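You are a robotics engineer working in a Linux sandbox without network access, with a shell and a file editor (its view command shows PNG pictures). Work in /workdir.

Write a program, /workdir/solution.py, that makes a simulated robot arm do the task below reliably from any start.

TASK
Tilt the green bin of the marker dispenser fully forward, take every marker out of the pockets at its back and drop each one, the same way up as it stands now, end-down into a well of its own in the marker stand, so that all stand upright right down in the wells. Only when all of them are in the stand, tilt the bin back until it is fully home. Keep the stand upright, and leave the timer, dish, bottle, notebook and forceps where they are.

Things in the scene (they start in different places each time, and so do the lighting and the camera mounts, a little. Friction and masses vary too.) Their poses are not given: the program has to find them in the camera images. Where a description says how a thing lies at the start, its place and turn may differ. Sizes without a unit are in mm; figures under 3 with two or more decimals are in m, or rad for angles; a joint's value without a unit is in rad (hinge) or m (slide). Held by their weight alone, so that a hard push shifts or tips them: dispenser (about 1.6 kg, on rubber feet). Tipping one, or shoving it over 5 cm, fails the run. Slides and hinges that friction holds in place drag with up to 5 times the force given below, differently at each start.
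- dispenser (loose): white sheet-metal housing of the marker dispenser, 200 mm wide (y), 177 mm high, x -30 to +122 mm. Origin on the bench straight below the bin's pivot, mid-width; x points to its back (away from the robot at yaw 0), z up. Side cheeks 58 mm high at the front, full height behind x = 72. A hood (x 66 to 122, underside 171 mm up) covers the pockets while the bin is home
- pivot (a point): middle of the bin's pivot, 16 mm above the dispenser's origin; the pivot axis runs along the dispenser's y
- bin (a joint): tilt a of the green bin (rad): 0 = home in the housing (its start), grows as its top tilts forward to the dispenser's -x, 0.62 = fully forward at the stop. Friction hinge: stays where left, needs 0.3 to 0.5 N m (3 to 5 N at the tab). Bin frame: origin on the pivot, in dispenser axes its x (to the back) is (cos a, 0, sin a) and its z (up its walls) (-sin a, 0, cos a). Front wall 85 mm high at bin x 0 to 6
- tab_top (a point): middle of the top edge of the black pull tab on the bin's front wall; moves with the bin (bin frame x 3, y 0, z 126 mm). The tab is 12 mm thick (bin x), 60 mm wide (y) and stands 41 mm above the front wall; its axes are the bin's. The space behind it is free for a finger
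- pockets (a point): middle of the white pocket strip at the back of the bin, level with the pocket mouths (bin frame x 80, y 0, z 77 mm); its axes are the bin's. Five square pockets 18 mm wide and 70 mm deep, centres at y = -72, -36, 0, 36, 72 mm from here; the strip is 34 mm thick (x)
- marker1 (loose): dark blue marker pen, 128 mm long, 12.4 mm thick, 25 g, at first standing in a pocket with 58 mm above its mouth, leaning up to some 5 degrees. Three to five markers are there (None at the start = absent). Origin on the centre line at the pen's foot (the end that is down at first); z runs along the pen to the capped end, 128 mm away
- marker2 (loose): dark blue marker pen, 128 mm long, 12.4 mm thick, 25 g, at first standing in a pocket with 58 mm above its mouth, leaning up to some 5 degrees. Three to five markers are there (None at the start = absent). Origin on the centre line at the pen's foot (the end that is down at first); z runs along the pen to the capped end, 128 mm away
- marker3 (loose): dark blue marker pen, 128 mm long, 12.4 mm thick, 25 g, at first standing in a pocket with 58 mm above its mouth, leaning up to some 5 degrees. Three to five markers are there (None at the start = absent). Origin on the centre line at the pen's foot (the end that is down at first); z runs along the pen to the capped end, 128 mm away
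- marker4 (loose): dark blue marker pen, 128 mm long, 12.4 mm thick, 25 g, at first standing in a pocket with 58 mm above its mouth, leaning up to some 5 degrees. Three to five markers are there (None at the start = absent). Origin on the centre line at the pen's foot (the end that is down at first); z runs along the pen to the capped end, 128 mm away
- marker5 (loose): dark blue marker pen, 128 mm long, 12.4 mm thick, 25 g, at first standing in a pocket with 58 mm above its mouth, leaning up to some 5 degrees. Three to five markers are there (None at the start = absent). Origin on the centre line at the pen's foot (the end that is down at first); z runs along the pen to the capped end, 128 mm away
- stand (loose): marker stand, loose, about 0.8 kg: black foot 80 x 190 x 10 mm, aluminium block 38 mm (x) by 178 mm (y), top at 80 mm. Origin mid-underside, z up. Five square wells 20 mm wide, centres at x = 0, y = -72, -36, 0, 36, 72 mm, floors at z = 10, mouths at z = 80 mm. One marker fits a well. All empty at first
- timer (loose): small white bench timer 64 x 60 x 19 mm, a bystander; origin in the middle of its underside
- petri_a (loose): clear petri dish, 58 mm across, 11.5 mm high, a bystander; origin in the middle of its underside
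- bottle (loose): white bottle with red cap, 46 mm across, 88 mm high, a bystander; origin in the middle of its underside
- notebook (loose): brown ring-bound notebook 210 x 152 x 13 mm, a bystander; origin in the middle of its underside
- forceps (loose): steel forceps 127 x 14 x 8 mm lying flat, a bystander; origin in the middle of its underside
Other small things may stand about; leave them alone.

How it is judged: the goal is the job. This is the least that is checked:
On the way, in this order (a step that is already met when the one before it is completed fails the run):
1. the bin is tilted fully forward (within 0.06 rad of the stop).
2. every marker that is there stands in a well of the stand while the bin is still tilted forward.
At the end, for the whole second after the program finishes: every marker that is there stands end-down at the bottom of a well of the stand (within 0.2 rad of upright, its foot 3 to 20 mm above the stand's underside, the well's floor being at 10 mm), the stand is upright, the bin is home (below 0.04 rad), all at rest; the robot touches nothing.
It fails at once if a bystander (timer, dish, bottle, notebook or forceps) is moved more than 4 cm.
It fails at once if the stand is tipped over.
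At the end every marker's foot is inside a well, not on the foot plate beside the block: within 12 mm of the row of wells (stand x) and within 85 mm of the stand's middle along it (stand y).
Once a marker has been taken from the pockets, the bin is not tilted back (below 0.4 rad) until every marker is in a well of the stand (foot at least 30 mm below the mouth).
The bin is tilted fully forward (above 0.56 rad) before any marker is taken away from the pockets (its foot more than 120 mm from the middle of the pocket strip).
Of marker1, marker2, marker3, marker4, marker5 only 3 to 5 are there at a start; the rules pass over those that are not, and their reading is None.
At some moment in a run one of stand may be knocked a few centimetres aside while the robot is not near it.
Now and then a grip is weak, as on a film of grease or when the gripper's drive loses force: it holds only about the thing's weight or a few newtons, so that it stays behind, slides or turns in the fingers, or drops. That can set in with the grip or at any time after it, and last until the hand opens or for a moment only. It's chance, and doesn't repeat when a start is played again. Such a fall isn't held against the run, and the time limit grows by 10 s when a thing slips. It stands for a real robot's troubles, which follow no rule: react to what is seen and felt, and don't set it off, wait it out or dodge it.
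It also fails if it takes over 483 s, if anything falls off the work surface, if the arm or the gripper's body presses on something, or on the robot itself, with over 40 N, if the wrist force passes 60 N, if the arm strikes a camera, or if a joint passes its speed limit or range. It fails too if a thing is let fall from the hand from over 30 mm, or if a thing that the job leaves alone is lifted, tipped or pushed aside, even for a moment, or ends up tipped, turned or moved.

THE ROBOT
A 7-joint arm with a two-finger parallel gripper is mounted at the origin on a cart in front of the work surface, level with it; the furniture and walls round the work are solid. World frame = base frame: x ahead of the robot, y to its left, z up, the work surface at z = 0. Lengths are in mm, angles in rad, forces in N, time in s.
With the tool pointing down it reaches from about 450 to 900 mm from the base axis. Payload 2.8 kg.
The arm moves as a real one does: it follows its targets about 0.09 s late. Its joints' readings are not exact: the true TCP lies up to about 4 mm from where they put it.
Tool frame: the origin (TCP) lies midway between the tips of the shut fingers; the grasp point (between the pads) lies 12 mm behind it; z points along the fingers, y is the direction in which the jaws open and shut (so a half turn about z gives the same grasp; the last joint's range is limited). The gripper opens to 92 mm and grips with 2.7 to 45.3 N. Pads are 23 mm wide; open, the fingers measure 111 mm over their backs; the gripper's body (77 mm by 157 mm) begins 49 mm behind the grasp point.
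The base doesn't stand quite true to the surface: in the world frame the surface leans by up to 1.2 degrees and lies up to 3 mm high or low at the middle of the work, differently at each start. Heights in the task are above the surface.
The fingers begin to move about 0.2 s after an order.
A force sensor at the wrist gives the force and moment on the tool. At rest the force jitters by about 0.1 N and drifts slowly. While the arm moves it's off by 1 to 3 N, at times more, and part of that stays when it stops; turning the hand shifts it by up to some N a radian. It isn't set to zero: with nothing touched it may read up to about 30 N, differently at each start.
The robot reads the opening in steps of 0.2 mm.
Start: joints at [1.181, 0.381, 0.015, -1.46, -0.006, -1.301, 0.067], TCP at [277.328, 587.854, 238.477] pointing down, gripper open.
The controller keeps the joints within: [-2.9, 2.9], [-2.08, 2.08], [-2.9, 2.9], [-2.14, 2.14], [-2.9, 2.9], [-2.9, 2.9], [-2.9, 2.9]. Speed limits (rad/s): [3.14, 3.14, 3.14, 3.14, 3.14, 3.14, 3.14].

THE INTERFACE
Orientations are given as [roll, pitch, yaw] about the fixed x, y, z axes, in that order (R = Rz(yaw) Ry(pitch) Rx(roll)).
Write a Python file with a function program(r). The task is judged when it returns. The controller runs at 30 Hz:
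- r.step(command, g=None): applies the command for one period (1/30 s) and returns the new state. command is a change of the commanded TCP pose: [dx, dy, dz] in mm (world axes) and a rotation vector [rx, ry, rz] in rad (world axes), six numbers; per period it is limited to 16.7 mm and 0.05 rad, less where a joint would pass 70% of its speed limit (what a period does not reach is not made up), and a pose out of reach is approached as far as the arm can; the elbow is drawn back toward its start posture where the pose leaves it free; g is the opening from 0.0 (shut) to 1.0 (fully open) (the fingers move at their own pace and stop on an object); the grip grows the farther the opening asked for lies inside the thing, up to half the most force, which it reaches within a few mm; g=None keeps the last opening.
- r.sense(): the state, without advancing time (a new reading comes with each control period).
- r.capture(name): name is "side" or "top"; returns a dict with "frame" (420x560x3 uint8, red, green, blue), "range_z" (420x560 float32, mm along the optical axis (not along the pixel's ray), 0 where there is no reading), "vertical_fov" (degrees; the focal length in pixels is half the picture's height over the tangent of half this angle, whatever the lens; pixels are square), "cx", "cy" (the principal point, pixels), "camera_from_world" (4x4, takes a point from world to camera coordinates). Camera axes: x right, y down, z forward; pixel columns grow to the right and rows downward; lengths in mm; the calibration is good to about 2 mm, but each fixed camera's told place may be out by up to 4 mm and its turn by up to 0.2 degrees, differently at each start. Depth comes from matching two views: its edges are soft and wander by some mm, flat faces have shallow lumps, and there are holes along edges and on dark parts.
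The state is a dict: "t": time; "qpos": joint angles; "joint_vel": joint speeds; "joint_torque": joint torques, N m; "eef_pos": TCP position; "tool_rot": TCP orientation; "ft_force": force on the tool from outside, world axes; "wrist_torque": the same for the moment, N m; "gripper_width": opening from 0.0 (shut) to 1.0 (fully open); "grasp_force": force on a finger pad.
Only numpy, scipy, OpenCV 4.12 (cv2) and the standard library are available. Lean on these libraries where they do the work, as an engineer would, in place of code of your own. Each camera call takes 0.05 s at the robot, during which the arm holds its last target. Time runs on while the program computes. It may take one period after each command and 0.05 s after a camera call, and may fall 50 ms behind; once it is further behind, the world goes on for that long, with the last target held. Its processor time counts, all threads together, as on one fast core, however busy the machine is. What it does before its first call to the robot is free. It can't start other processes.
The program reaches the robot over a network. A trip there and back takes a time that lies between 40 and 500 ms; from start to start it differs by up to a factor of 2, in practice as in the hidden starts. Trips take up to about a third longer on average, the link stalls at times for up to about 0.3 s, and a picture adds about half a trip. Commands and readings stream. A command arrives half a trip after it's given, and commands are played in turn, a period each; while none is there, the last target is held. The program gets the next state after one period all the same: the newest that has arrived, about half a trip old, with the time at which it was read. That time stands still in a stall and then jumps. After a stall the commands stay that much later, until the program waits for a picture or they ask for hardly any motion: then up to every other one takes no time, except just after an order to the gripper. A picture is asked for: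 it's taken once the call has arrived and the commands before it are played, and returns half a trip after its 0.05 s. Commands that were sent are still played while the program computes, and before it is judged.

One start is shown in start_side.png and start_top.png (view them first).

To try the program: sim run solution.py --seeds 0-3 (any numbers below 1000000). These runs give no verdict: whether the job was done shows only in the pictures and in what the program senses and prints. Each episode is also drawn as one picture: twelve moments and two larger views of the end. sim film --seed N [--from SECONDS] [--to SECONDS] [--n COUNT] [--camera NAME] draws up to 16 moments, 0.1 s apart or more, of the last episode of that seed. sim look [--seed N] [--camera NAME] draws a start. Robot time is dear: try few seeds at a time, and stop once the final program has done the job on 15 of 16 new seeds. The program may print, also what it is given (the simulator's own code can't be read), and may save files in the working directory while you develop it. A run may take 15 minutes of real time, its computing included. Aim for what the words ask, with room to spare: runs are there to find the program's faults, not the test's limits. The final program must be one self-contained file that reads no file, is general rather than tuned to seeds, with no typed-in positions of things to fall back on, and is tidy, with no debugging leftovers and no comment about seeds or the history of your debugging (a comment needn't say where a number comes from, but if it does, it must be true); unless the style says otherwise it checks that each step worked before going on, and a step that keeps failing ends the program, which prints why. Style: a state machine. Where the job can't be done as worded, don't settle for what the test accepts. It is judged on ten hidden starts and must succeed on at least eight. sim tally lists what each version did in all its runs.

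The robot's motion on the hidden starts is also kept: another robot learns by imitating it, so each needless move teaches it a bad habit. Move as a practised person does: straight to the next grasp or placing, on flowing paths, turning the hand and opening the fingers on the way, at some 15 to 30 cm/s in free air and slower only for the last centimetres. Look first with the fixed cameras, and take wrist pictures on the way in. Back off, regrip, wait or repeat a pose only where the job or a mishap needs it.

View /workdir/start_side.png

View /workdir/start_top.png

```bash
cd /workdir; ls -la; sim --help; sim run --help; sim look --help; sim film --help; python3 -V; nproc; python3 -c "import matplotlib; print(matplotlib.__version__)"
```

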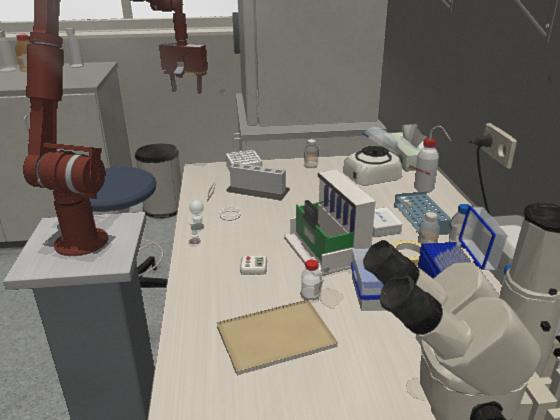

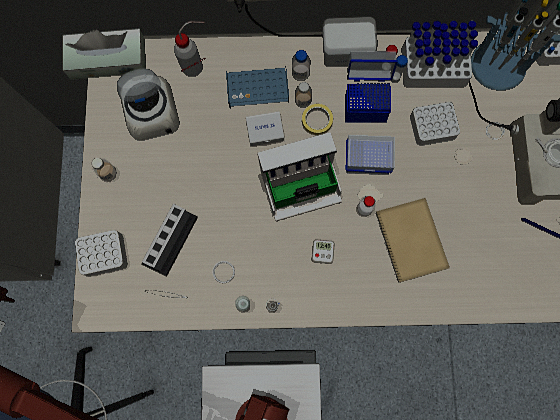

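```text
total 780
drwxr-xr-x  3 agent agent   4096 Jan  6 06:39 .
drwxr-xr-x 23 root  root    4096 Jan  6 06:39 ..
drwxr-xr-x  2 agent agent   4096 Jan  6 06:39 pics
-rw-r--r--  1 agent agent 351991 Jan  1  1970 start_side.png
-rw-r--r--  1 agent agent 432103 Jan  1  1970 start_top.png
usage: sim [-h] {run,look,film,tally} ...

positional arguments:
  {run,look,film,tally}

options:
  -h, --help            show this help message and exit
usage: sim run [-h] [--seeds SEEDS] [--film] program

positional arguments:
  program

options:
  -h, --help     show this help message and exit
  --seeds SEEDS
  --film
usage: sim look [-h] [--seed SEED] [--camera CAMERA]

options:
  -h, --help       show this help message and exit
  --seed SEED
  --camera CAMERA
usage: sim film [-h] [--seed SEED] [--from START] [--to STOP] [--n N]
                [--camera CAMERA]

options:
  -h, --help       show this help message and exit
  --seed SEED
  --from START
  --to STOP
  --n N
  --camera CAMERA
Python 3.13.15
4
Traceback (most recent call last):
  File "<string>", line 1, in <module>
    import matplotlib; print(matplotlib.__version__)
    ^^^^^^^^^^^^^^^^^
ModuleNotFoundError: No module named 'matplotlib'
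```

```bash
cd /workdir; mkdir -p data; cat > cap.py <<'E'
import numpy as np, pickle, time, os
def program(r):
    s=r.sense()
    print(s)
    out={'s':s}
    for n in ['top','side','top','side']:
        c=r.capture(n); out.setdefault(n,[]).append(c)
        print(n,r.sense()['t'],{k:v for k,v in c.items() if k not in('frame','range_z')})
    k=len(os.listdir('data'))
    pickle.dump(out,open('data/c%d_%d.pkl'%(k,os.getpid()),'wb'))
    print(k,os.getpid(),os.getcwd())
E
sim run cap.py --seeds 0; ls data pics; sim tally
```

```text
seed 0: ran (3.83 s)
  peaks (forces smoothed over 0.04 s; joint_speed as a share of its limit): {'wrist_N': 0.07, 'joint_speed': 0.0}
  printed:
    {'t': 0.0, 'qpos': array([ 1.18318592,  0.38089583,  0.0177414 , -1.45997982, -0.00307909,
           -1.29833074,  0.06862091]), 'joint_vel': array([ 9.05372465e-06, -5.69127714e-04, -7.42927988e-05,  2.69080192e-04,
            1.77255751e-03,  1.92578596e-03,  2.16853715e-04]), 'joint_torque': array([-9.54673371e-02, -2.53602665e+01, -1.17054814e+00,  1.20025650e+01,
           -5.58038062e-01, -2.20667274e-02,  1.70113706e-02]), 'eef_pos': array([274.52695574, 590.04297286, 238.24558722]), 'tool_rot': array([-3.13780596e+00, -2.19027238e-03,  1.13184795e+00]), 'ft_force': array([  3.29028075,   6.21960732, -10.41118775]), 'wrist_torque': array([ 0.14282333, -0.18860135, -0.06873254]), 'grasp_force': 0.0, 'gripper_width': 0.9994649486787509}
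    top 0.45 {'vertical_fov': 42.915222333238525, 'cx': 288.50140006540767, 'cy': 219.33706517836737, 'camera_from_world': array([[-2.32072548e-03, -9.99948912e-01, -9.83811439e-03,
            -4.92253386e+01],
           [-9.76930246e-01,  4.36798494e-03, -2.13513972e-01,
             5.42586233e+02],
           [ 2.13546036e-01,  9.11564419e-03, -9.76890473e-01,
             1.40938680e+03],
           [ 0.00000000e+00,  0.00000000e+00,  0.00000000e+00,
             1.00000000e+00]])}
    side 1.05 {'vertical_fov': 44.82460543003021, 'cx': 280.3478959023788, 'cy': 211.39911327038828, 'camera_from_world': array([[ 9.93572615e-01, -1.11199414e-01, -2.11695382e-02,
            -5.16721768e+02],
           [-6.93763550e-02, -4.50426320e-01, -8.90114067e-01,
             1.01536867e+02],
           [ 8.94448453e-02,  8.85861626e-01, -4.55245866e-01,
             1.38080646e+03],
           [ 0.00000000e+00,  0.00000000e+00,  0.00000000e+00,
             1.00000000e+00]])}
    top 1.6583 {'vertical_fov': 42.915222333238525, 'cx': 288.50140006540767, 'cy': 219.33706517836737, 'camera_from_world': array([[-2.32072548e-03, -9.99948912e-01, -9.83811439e-03,
            -4.92253386e+01],
           [-9.76930246e-01,  4.36798494e-03, -2.13513972e-01,
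             5.42586233e+02],
           [ 2.13546036e-01,  9.11564419e-03, -9.76890473e-01,
             1.40938680e+03],
           [ 0.00000000e+00,  0.00000000e+00,  0.00000000e+00,
             1.00000000e+00]])}
    side 2.3 {'vertical_fov': 44.82460543003021, 'cx': 280.3478959023788, 'cy': 211.39911327038828, 'camera_from_world': array([[ 9.93572615e-01, -1.11199414e-01, -2.11695382e-02,
            -5.16721768e+02],
           [-6.93763550e-02, -4.50426320e-01, -8.90114067e-01,
             1.01536867e+02],
           [ 8.94448453e-02,  8.85861626e-01, -4.55245866e-01,
             1.38080646e+03],
           [ 0.00000000e+00,  0.00000000e+00,  0.00000000e+00,
             1.00000000e+00]])}
    0 878 /workdir
1 run
data:
c0_878.pkl

pics:
version 1, cap.py: 1 runs, on seeds 0; peak wrist force 0 N, highest fall 0 mm, largest shift of a thing to be left alone 0 mm
The program as it stands hasn't run.
```

```bash
cd /workdir; cat > cap.py <<'E'
import numpy as np, pickle, time, os
def program(r):
    s=r.sense()
    out={'s':s}
    for n in ['top','side','top','side']:
        c=r.capture(n); out.setdefault(n,[]).append(c)
    k=len(os.listdir('data'))
    nm='data/c%d_%d.pkl'%(k,os.getpid())
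    pickle.dump(out,open(nm,'wb'))
    print(nm,r.sense()['t'])
E
sim run cap.py --seeds 1-7; ls data pics; sim look --seed 1; sim look --seed 1 --camera foo
```

```text
seed 1: ran (3.31 s)
  peaks (forces smoothed over 0.04 s; joint_speed as a share of its limit): {'wrist_N': 0.24, 'joint_speed': 0.0}
  printed:
    data/c2_914.pkl 1.8667
seed 2: ran (3.45 s)
  peaks (forces smoothed over 0.04 s; joint_speed as a share of its limit): {'wrist_N': 0.01, 'joint_speed': 0.0}
  printed:
    data/c3_911.pkl 1.9833
seed 3: ran (3.0 s)
  peaks (forces smoothed over 0.04 s; joint_speed as a share of its limit): {'wrist_N': 0.01, 'joint_speed': 0.0}
  printed:
    data/c1_916.pkl 1.5667
seed 4: ran (3.17 s)
  peaks (forces smoothed over 0.04 s; joint_speed as a share of its limit): {'wrist_N': 0.17, 'joint_speed': 0.0}
  printed:
    data/c4_915.pkl 1.7167
seed 5: ran (2.94 s)
  peaks (forces smoothed over 0.04 s; joint_speed as a share of its limit): {'wrist_N': 0.09, 'joint_speed': 0.0}
  printed:
    data/c5_945.pkl 1.5167
seed 6: ran (3.98 s)
  peaks (forces smoothed over 0.04 s; joint_speed as a share of its limit): {'wrist_N': 0.24, 'joint_speed': 0.0}
  printed:
    data/c6_948.pkl 2.4417
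seed 7: ran (3.86 s)
  peaks (forces smoothed over 0.04 s; joint_speed as a share of its limit): {'wrist_N': 0.02, 'joint_speed': 0.0}
  printed:
    data/c7_951.pkl 2.35
7 run
data:
c0_878.pkl
c1_916.pkl
c2_914.pkl
c3_911.pkl
c4_915.pkl
c5_945.pkl
c6_948.pkl
c7_951.pkl

pics:
picture: /workdir/pics/look_1.png
refused: cameras: side, top
```

```bash
cd /workdir/data; mv c0_878.pkl s0.pkl; mv c2_914.pkl s1.pkl; mv c3_911.pkl s2.pkl; mv c1_916.pkl s3.pkl; mv c4* s4.pkl; mv c5* s5.pkl; mv c6* s6.pkl; mv c7* s7.pkl; cd ..
cat > v.py <<'E'
import pickle,numpy as np,cv2
for n in ['top','side']:
    ims=[pickle.load(open(f'data/s{i}.pkl','rb'))[n][0]['frame'][...,::-1] for i in range(8)]
    cv2.imwrite(f'pics/all_{n}.png',np.vstack([np.hstack(ims[:3]),np.hstack(ims[3:6]),np.hstack(ims[6:]+[ims[0]*0])]))
E
python3 v.py
```

View /workdir/pics/all_top.png

View /workdir/pics/all_side.png

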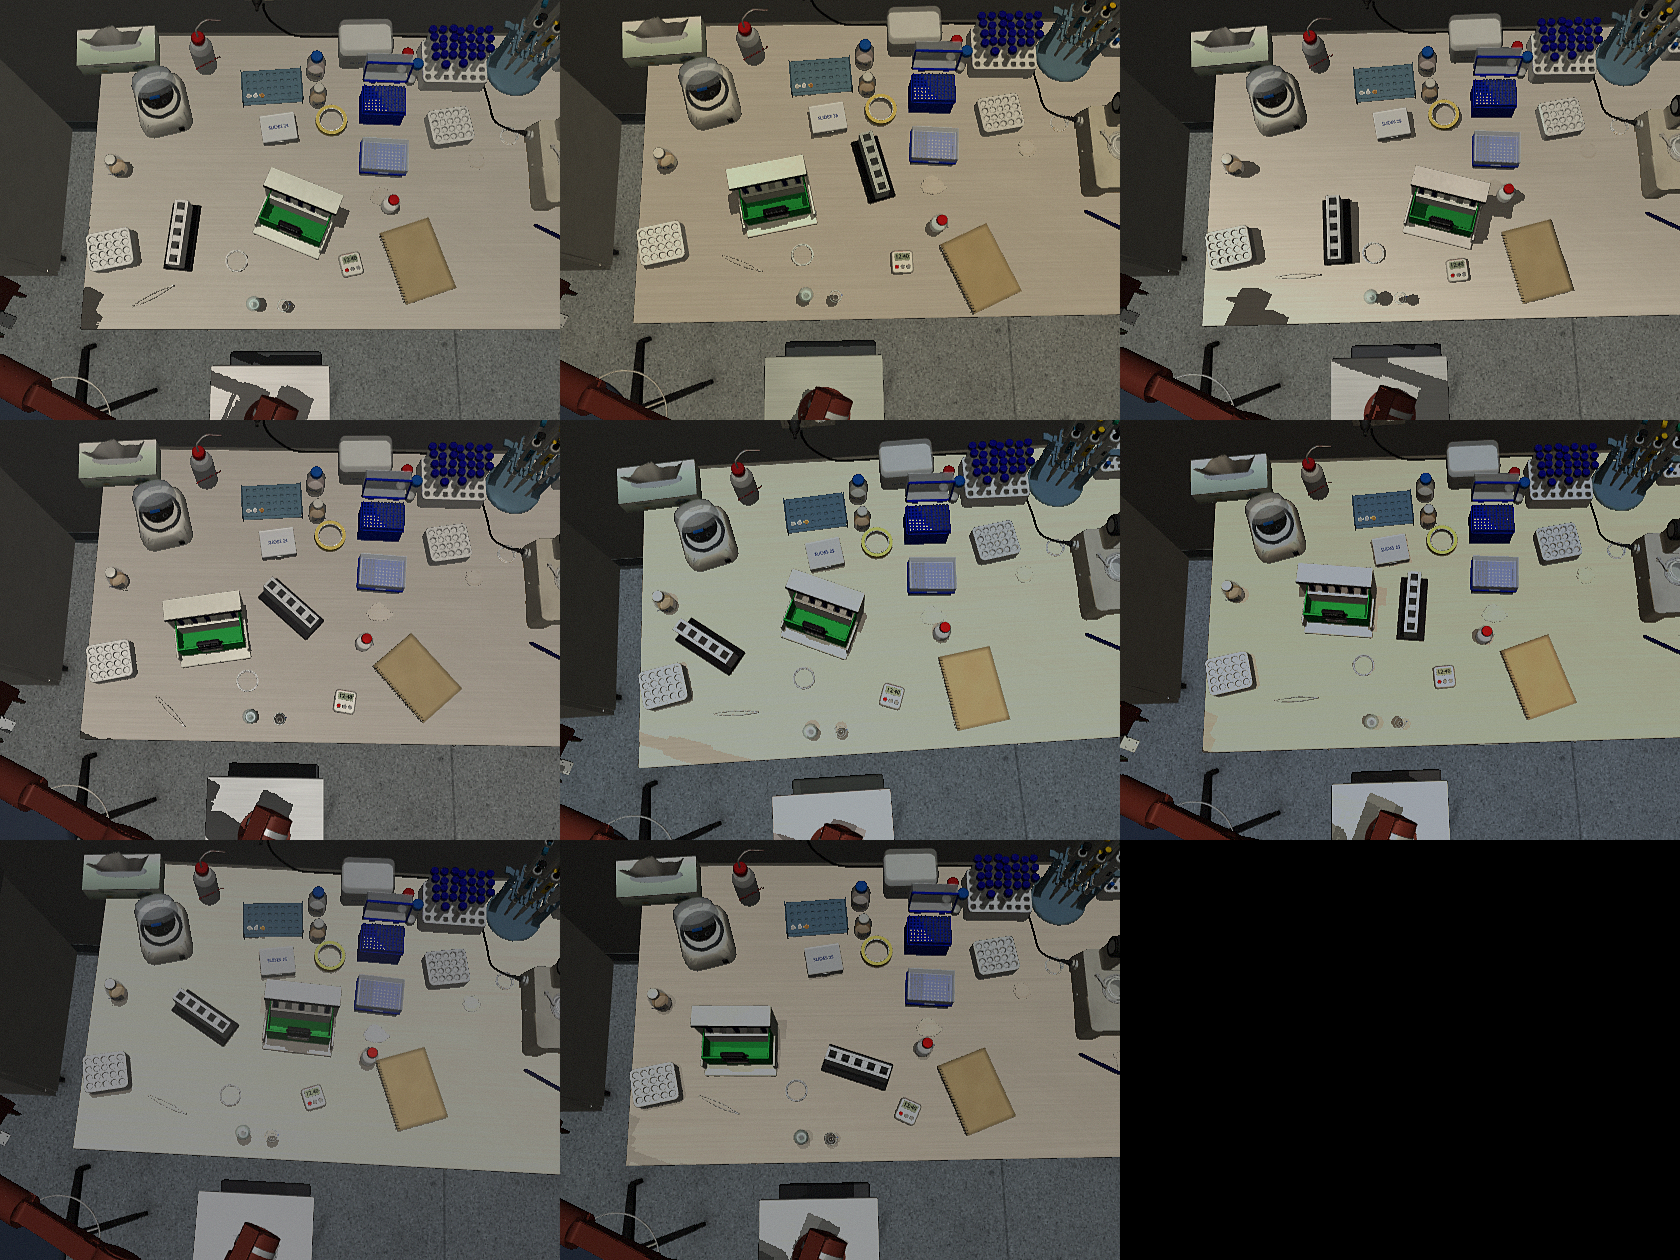

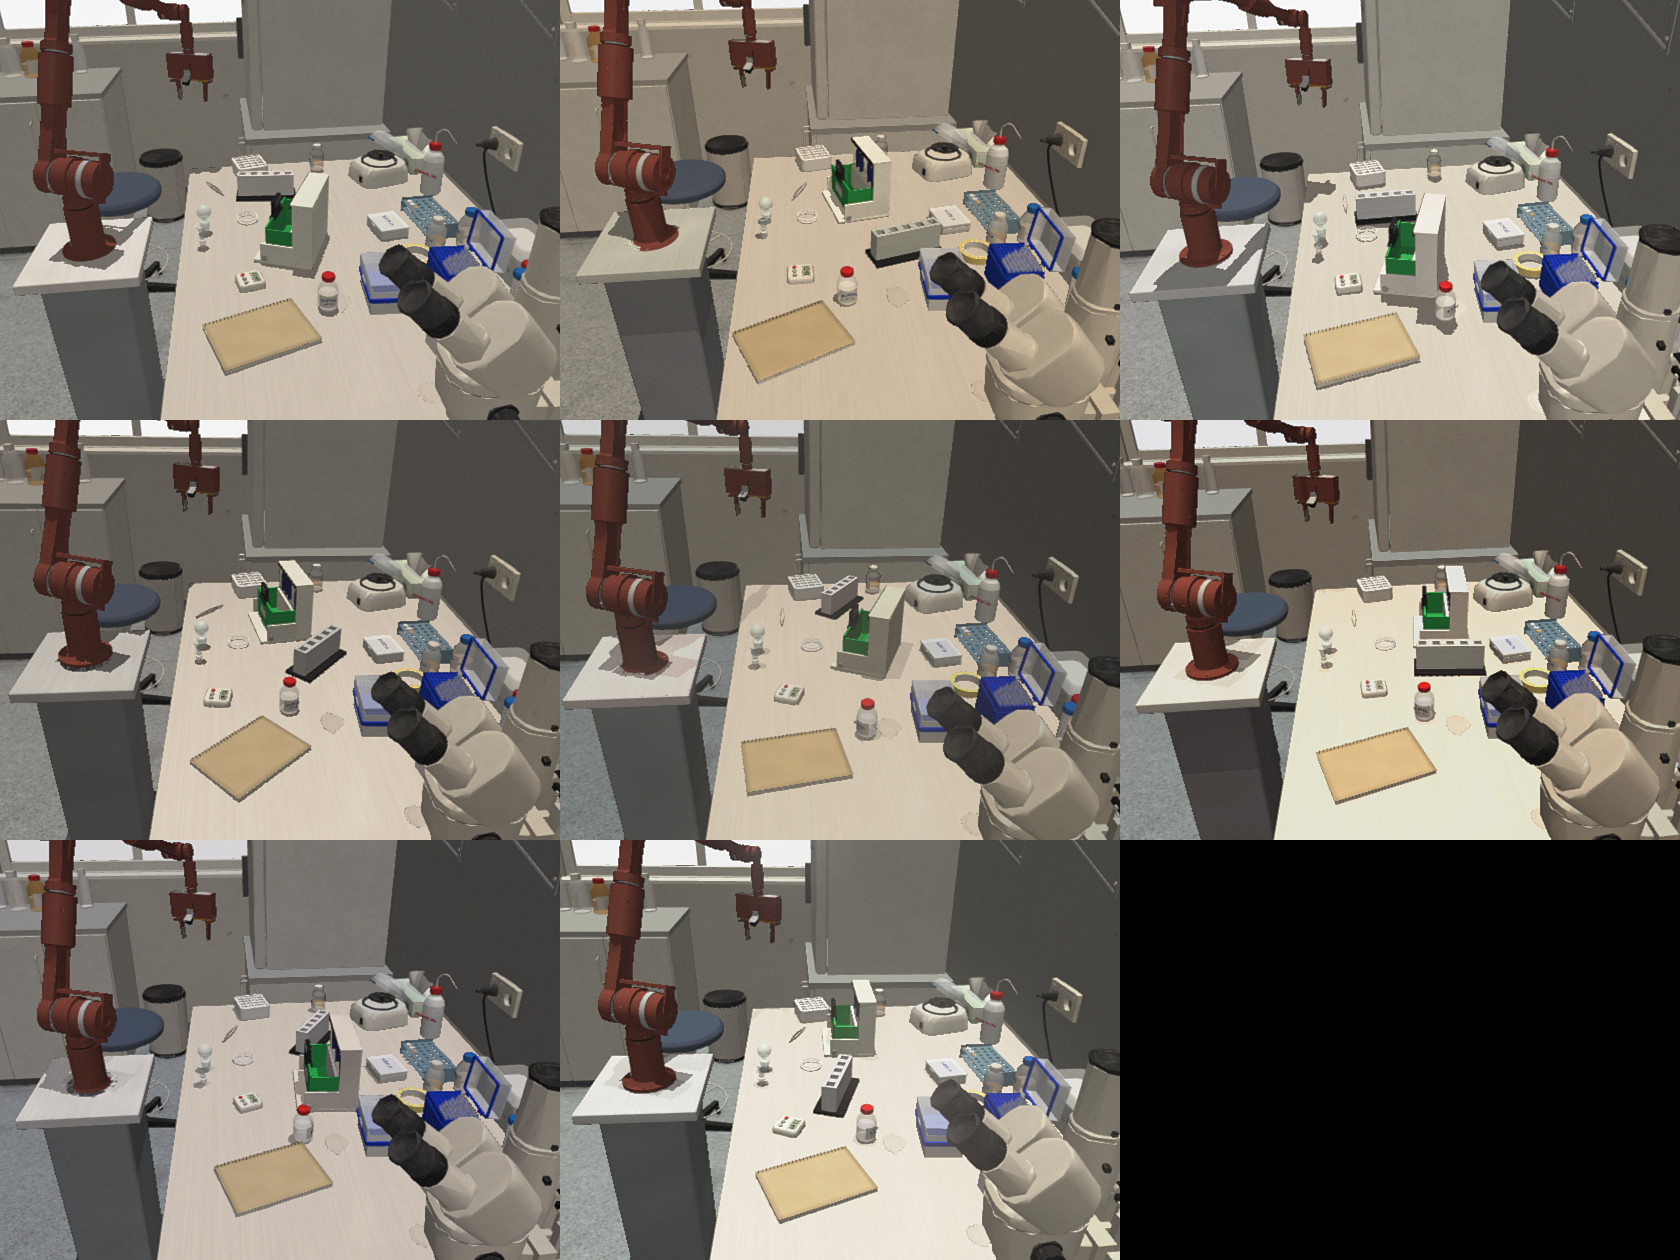

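```bash
cd /workdir; cat > lib.py <<'E'
import pickle,numpy as np,cv2
def load(i): return pickle.load(open(f'data/s{i}.pkl','rb'))
def foc(c): return 210/np.tan(np.radians(c['vertical_fov'])/2)
def cloud(c):
    f=foc(c); v,u=np.mgrid[:420,:560]; z=c['range_z']
    P=np.stack([(u-c['cx'])/f*z,(v-c['cy'])/f*z,z],-1); T=np.linalg.inv(c['camera_from_world'])
    return P@T[:3,:3].T+T[:3,3]
def proj(c,P):
    T=c['camera_from_world'];Q=np.asarray(P)@T[:3,:3].T+T[:3,3];f=foc(c)
    return np.stack([Q[...,0]/Q[...,2]*f+c['cx'],Q[...,1]/Q[...,2]*f+c['cy']],-1)
def hm(c,lo=-20,hi=200):
    P=cloud(c);h=cv2.applyColorMap(np.clip((P[...,2]-lo)/(hi-lo)*255,0,255).astype('u1'),cv2.COLORMAP_TURBO);h[c['range_z']==0]=0;return h
def up(a,k): return cv2.resize(a,None,fx=k,fy=k,interpolation=cv2.INTER_NEAREST)
E
cat > v.py <<'E'
from lib import *
d=load(0);c=d['top'][0];s=d['side'][0]
for i in range(3):
  for n in['top','side']: c_=load(i)[n][0];print(np.linalg.inv(c_['camera_from_world'])[:3,3],c_['vertical_fov'],c_['cx'],c_['cy'])
a=np.vstack([up(c['frame'][150:290,150:360,::-1],5),up(hm(c)[150:290,150:360],5)])
b=np.vstack([up(s['frame'][150:290,220:350,::-1],5),up(hm(s)[150:290,220:350],5)])
cv2.imwrite('pics/a.png',np.hstack([a,b]))
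cv2.imwrite('pics/b.png',np.vstack([np.hstack([hm(c,-20,20),hm(s,-20,20)]),np.hstack([hm(d['top'][1],-20,20),hm(d['side'][1],-20,20)])]))
E
python3 v.py
```

View /workdir/pics/a.png

View /workdir/pics/b.png

```text
[ 228.98569918  -64.44030079 1492.18199172] 42.915222333238525 288.50140006540767 219.33706517836737
[  396.93883546 -1234.92773749   708.04706523] 44.82460543003021 280.3478959023788 211.39911327038828
[ 255.37214737  -57.64578647 1490.86930503] 42.915222333238525 288.50140006540767 219.33706517836737
[  426.52837579 -1220.95960171   744.05840156] 44.82460543003021 280.3478959023788 211.39911327038828
[ 209.91510919  -86.82765187 1511.21091541] 42.915222333238525 288.50140006540767 219.33706517836737
[  416.18534929 -1238.15071146   718.81935503] 44.82460543003021 280.3478959023788 211.39911327038828
```

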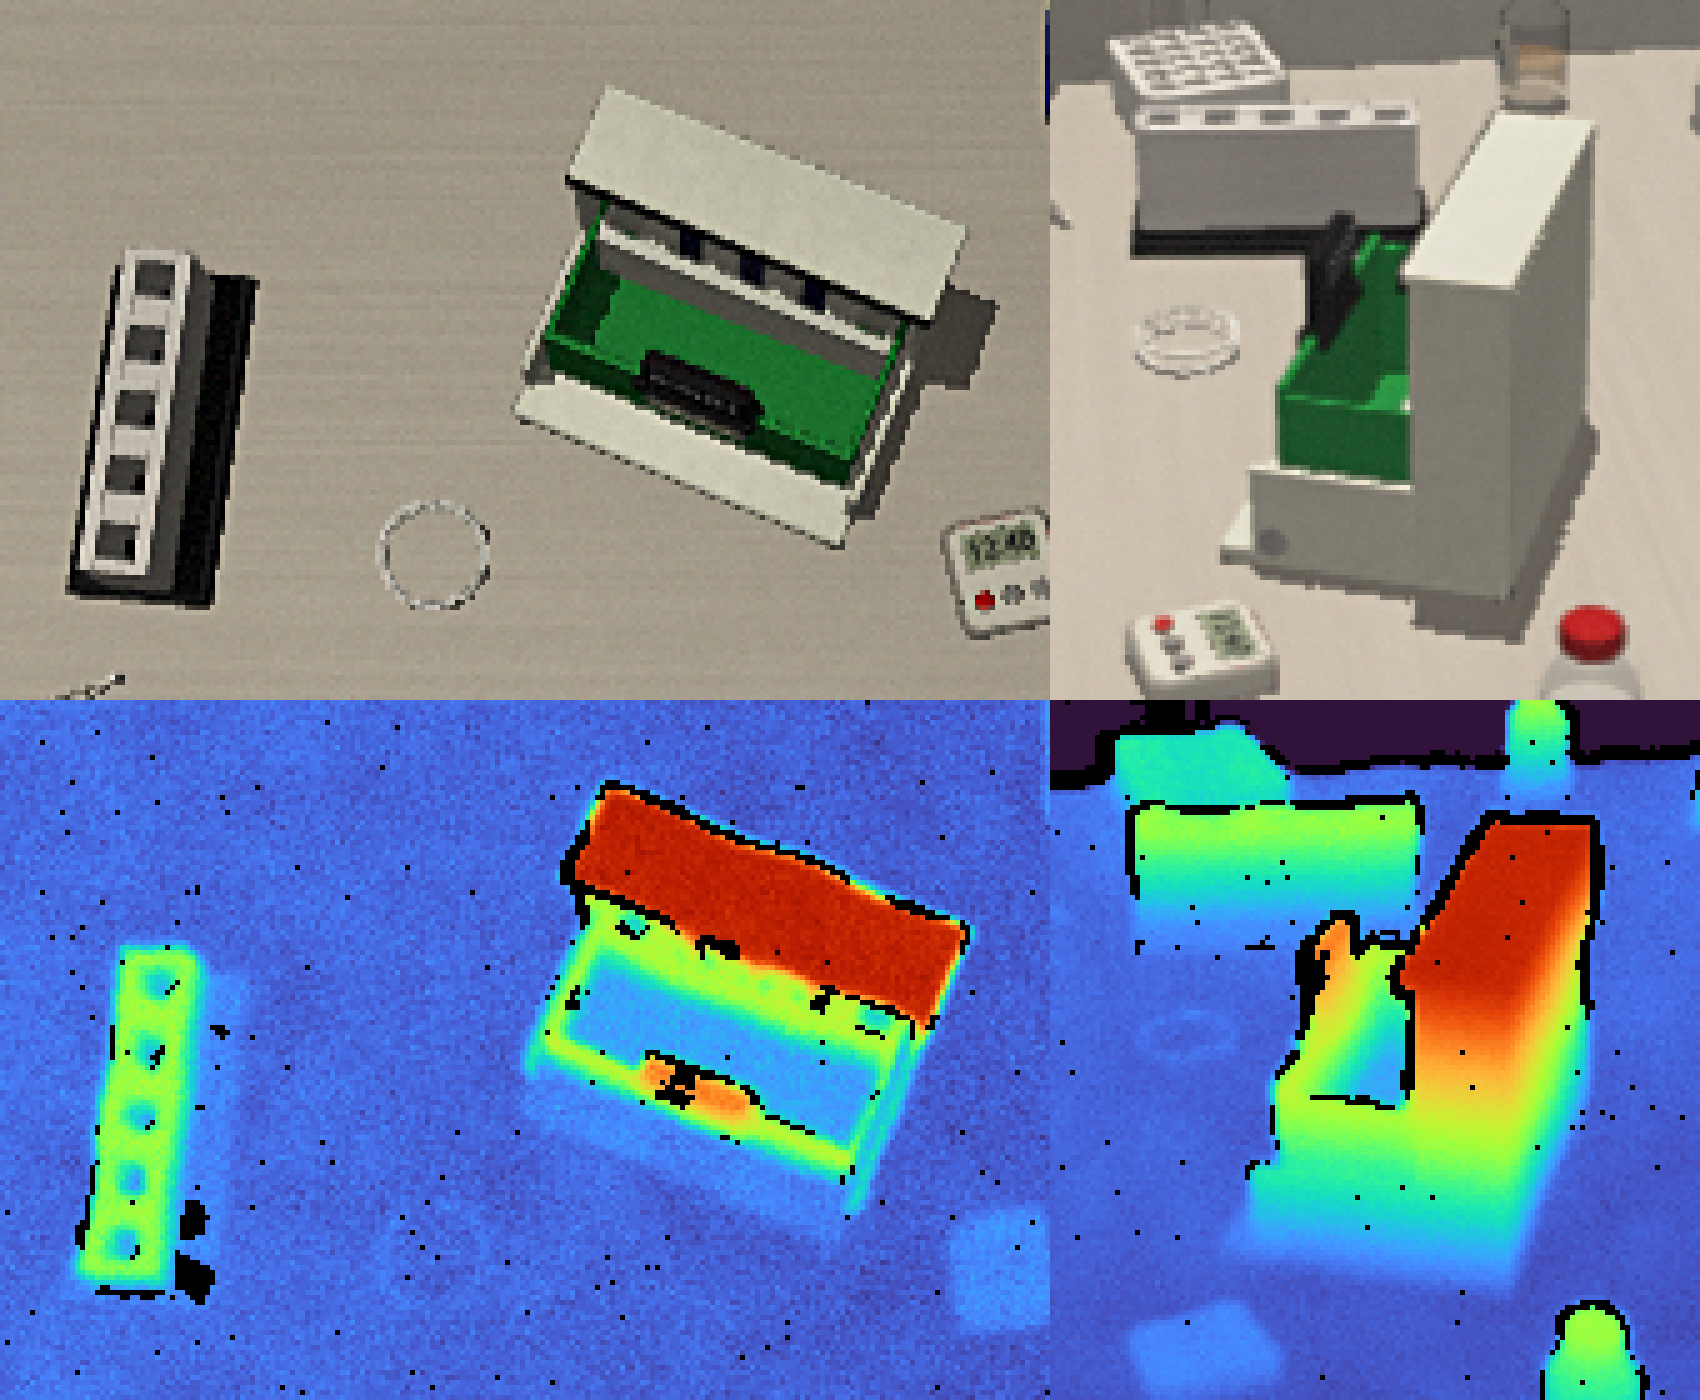

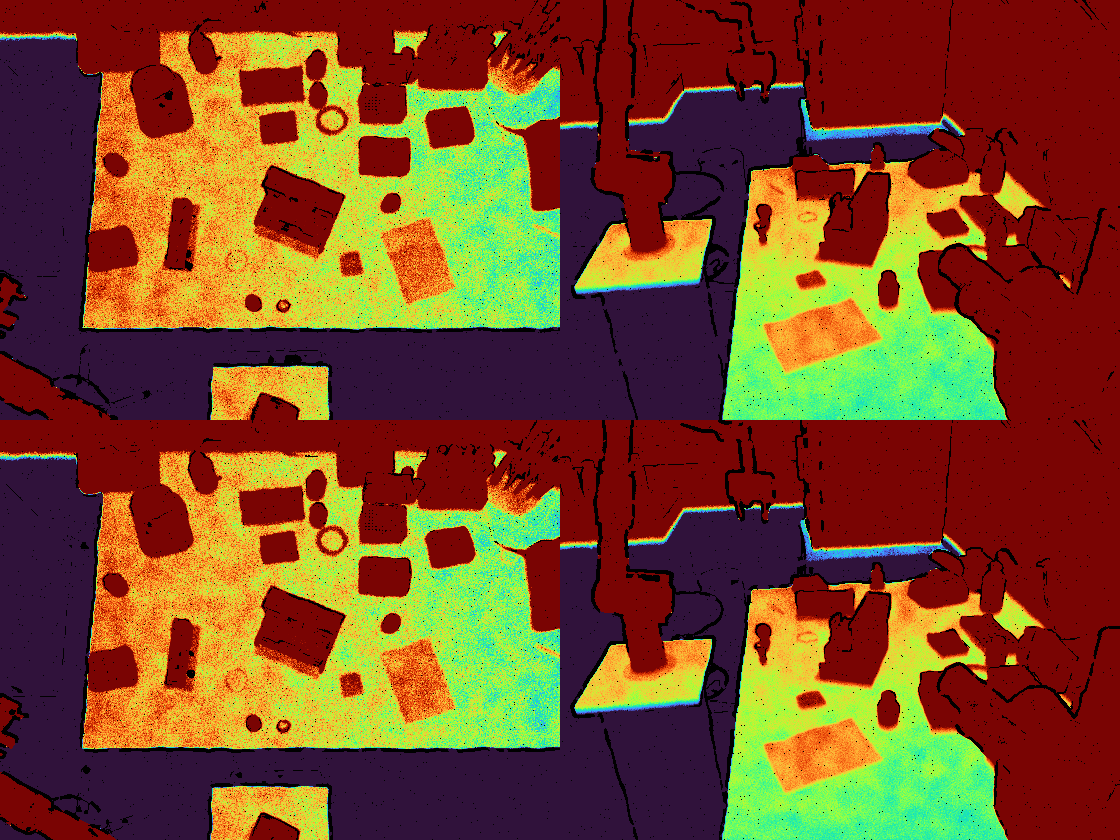

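```bash
cd /workdir; cat >> lib.py <<'E'
def plane(c,quad=False):
    P=cloud(c)[c['range_z']>0]; P=P[(P[:,0]>330)&(P[:,0]<950)&(abs(P[:,1])<500)&(abs(P[:,2])<30)]
    x=(P[:,0]-650)/1000;y=P[:,1]/1000
    A=np.stack([x*0+1,x,y]+([x*x,x*y,y*y] if quad else []),1); k=np.ones(len(P),bool)
    for t in [12,8,5,4,4,4]:
        w=np.linalg.lstsq(A[k],P[k,2],rcond=None)[0];e=P[:,2]-A@w;k=abs(e)<t
    return w,e[k].std()
E
cat > v.py <<'E'
from lib import *
np.set_printoptions(precision=1,suppress=True)
for i in range(8):
  d=load(i)
  print(i,[plane(d[n][0])[0] for n in['top','side']],[plane(d[n][0],1) for n in['top','side']])
# table edge straightness
for i in [0,1,3]:
  c=load(i)['top'][0];g=c['frame'].astype(float)[...,0]
  pts=[]
  for u in range(130,555,3):
    col=g[300:345,u];dv=np.diff(col);k=np.argmin(dv);w=-dv[k-1:k+2];pts.append((u,300+k+(w[2]-w[0])/w.sum()))
  pts=np.array(pts);p=np.polyfit(pts[:,0]-288,pts[:,1],2);print(p*[270**2,1,1],np.std(np.polyval(p,pts[:,0]-288)-pts[:,1]))
E
python3 v.py
```

```text
0 [array([ 5.8, -1.3, 10.1]), array([ 4.1, -3.7, 13.5])] [(array([ 5.2, -2.2,  9.7,  6.8, 11.7,  5.4]), np.float64(2.1530908782011844)), (array([ 2.5, -2.5, 14.3, 35.1, 38. , 11.9]), np.float64(1.9971581035462138))]
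1 [array([ -4.7, -17.1,   0.5]), array([ -4.4, -16.1,  -2. ])] [(array([ -5. , -18. ,   0.3,   1. ,   6.8,   4.1]), np.float64(2.1443102846147415)), (array([ -6.1, -14.9,  -1.9,  38.1,  29. ,   8.4]), np.float64(1.9840273039321425))]
2 [array([ 3.8,  3.1, 13.3]), array([ 1.4,  6.5, 17.9])] [(array([ 3.1,  1.9, 12.9,  9.9, 15.3,  7. ]), np.float64(2.164493404797647)), (array([-0.6,  6.3, 18.5, 32.5, 32.4, 15.1]), np.float64(2.0908373692448965))]
3 [array([ 2. , 17. ,  1.6]), array([-4.2, 17.8,  1.9])] [(array([ 1.4, 16.5,  1.2, 11.6, 11.6,  3.9]), np.float64(2.1596202531778146)), (array([-5.6, 18.2,  1.3, 33. , 28.5,  7.6]), np.float64(2.013245268781919))]
4 [array([  0.4, -14.3,  -4.6]), array([  3.4, -14.6,  -2.7])] [(array([  0.1, -15. ,  -4.8,   3.3,   6.7,   2.8]), np.float64(2.148152436159445)), (array([  2.7, -14.5,   1.1,  14.8,  46.6,  11.2]), np.float64(2.0312610309160606))]
5 [array([-6.8, -1. , 15.7]), array([ 1.7,  0.7, 19.3])] [(array([-7.4, -2.4, 15.2,  2.6,  9.9,  6.5]), np.float64(2.159929659066544)), (array([ 0.1, -1.2, 21.8, 21.1, 45.6, 16.5]), np.float64(2.0720356437495764))]
6 [array([  5.6, -14.3,   0.5]), array([  2.2, -11.2,   3.1])] [(array([  5.1, -15.2,   0.2,   2.1,   7.7,   5.1]), np.float64(2.147830472592579)), (array([  1.4, -12.1,   3.7,  10.1,  18.7,   7.6]), np.float64(1.9237892120507012))]
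7 [array([ 3.8, 12.1, 15.9]), array([ 2.9,  8. , 15.4])] [(array([ 3.2, 11.8, 15.2,  9.7,  3.5,  5.9]), np.float64(2.1410897751040743)), (array([ 1.7,  7.5, 16.3, 20.8, 35.4, 11.2]), np.float64(2.000699154504802))]
Traceback (most recent call last):
  File "/workdir/v.py", line 11, in <module>
    col=g[300:345,u];dv=np.diff(col);k=np.argmin(dv);w=-dv[k-1:k+2];pts.append((u,300+k+(w[2]-w[0])/w.sum()))
                                                                                         ~^^^
IndexError: index 2 is out of bounds for axis 0 with size 0
```

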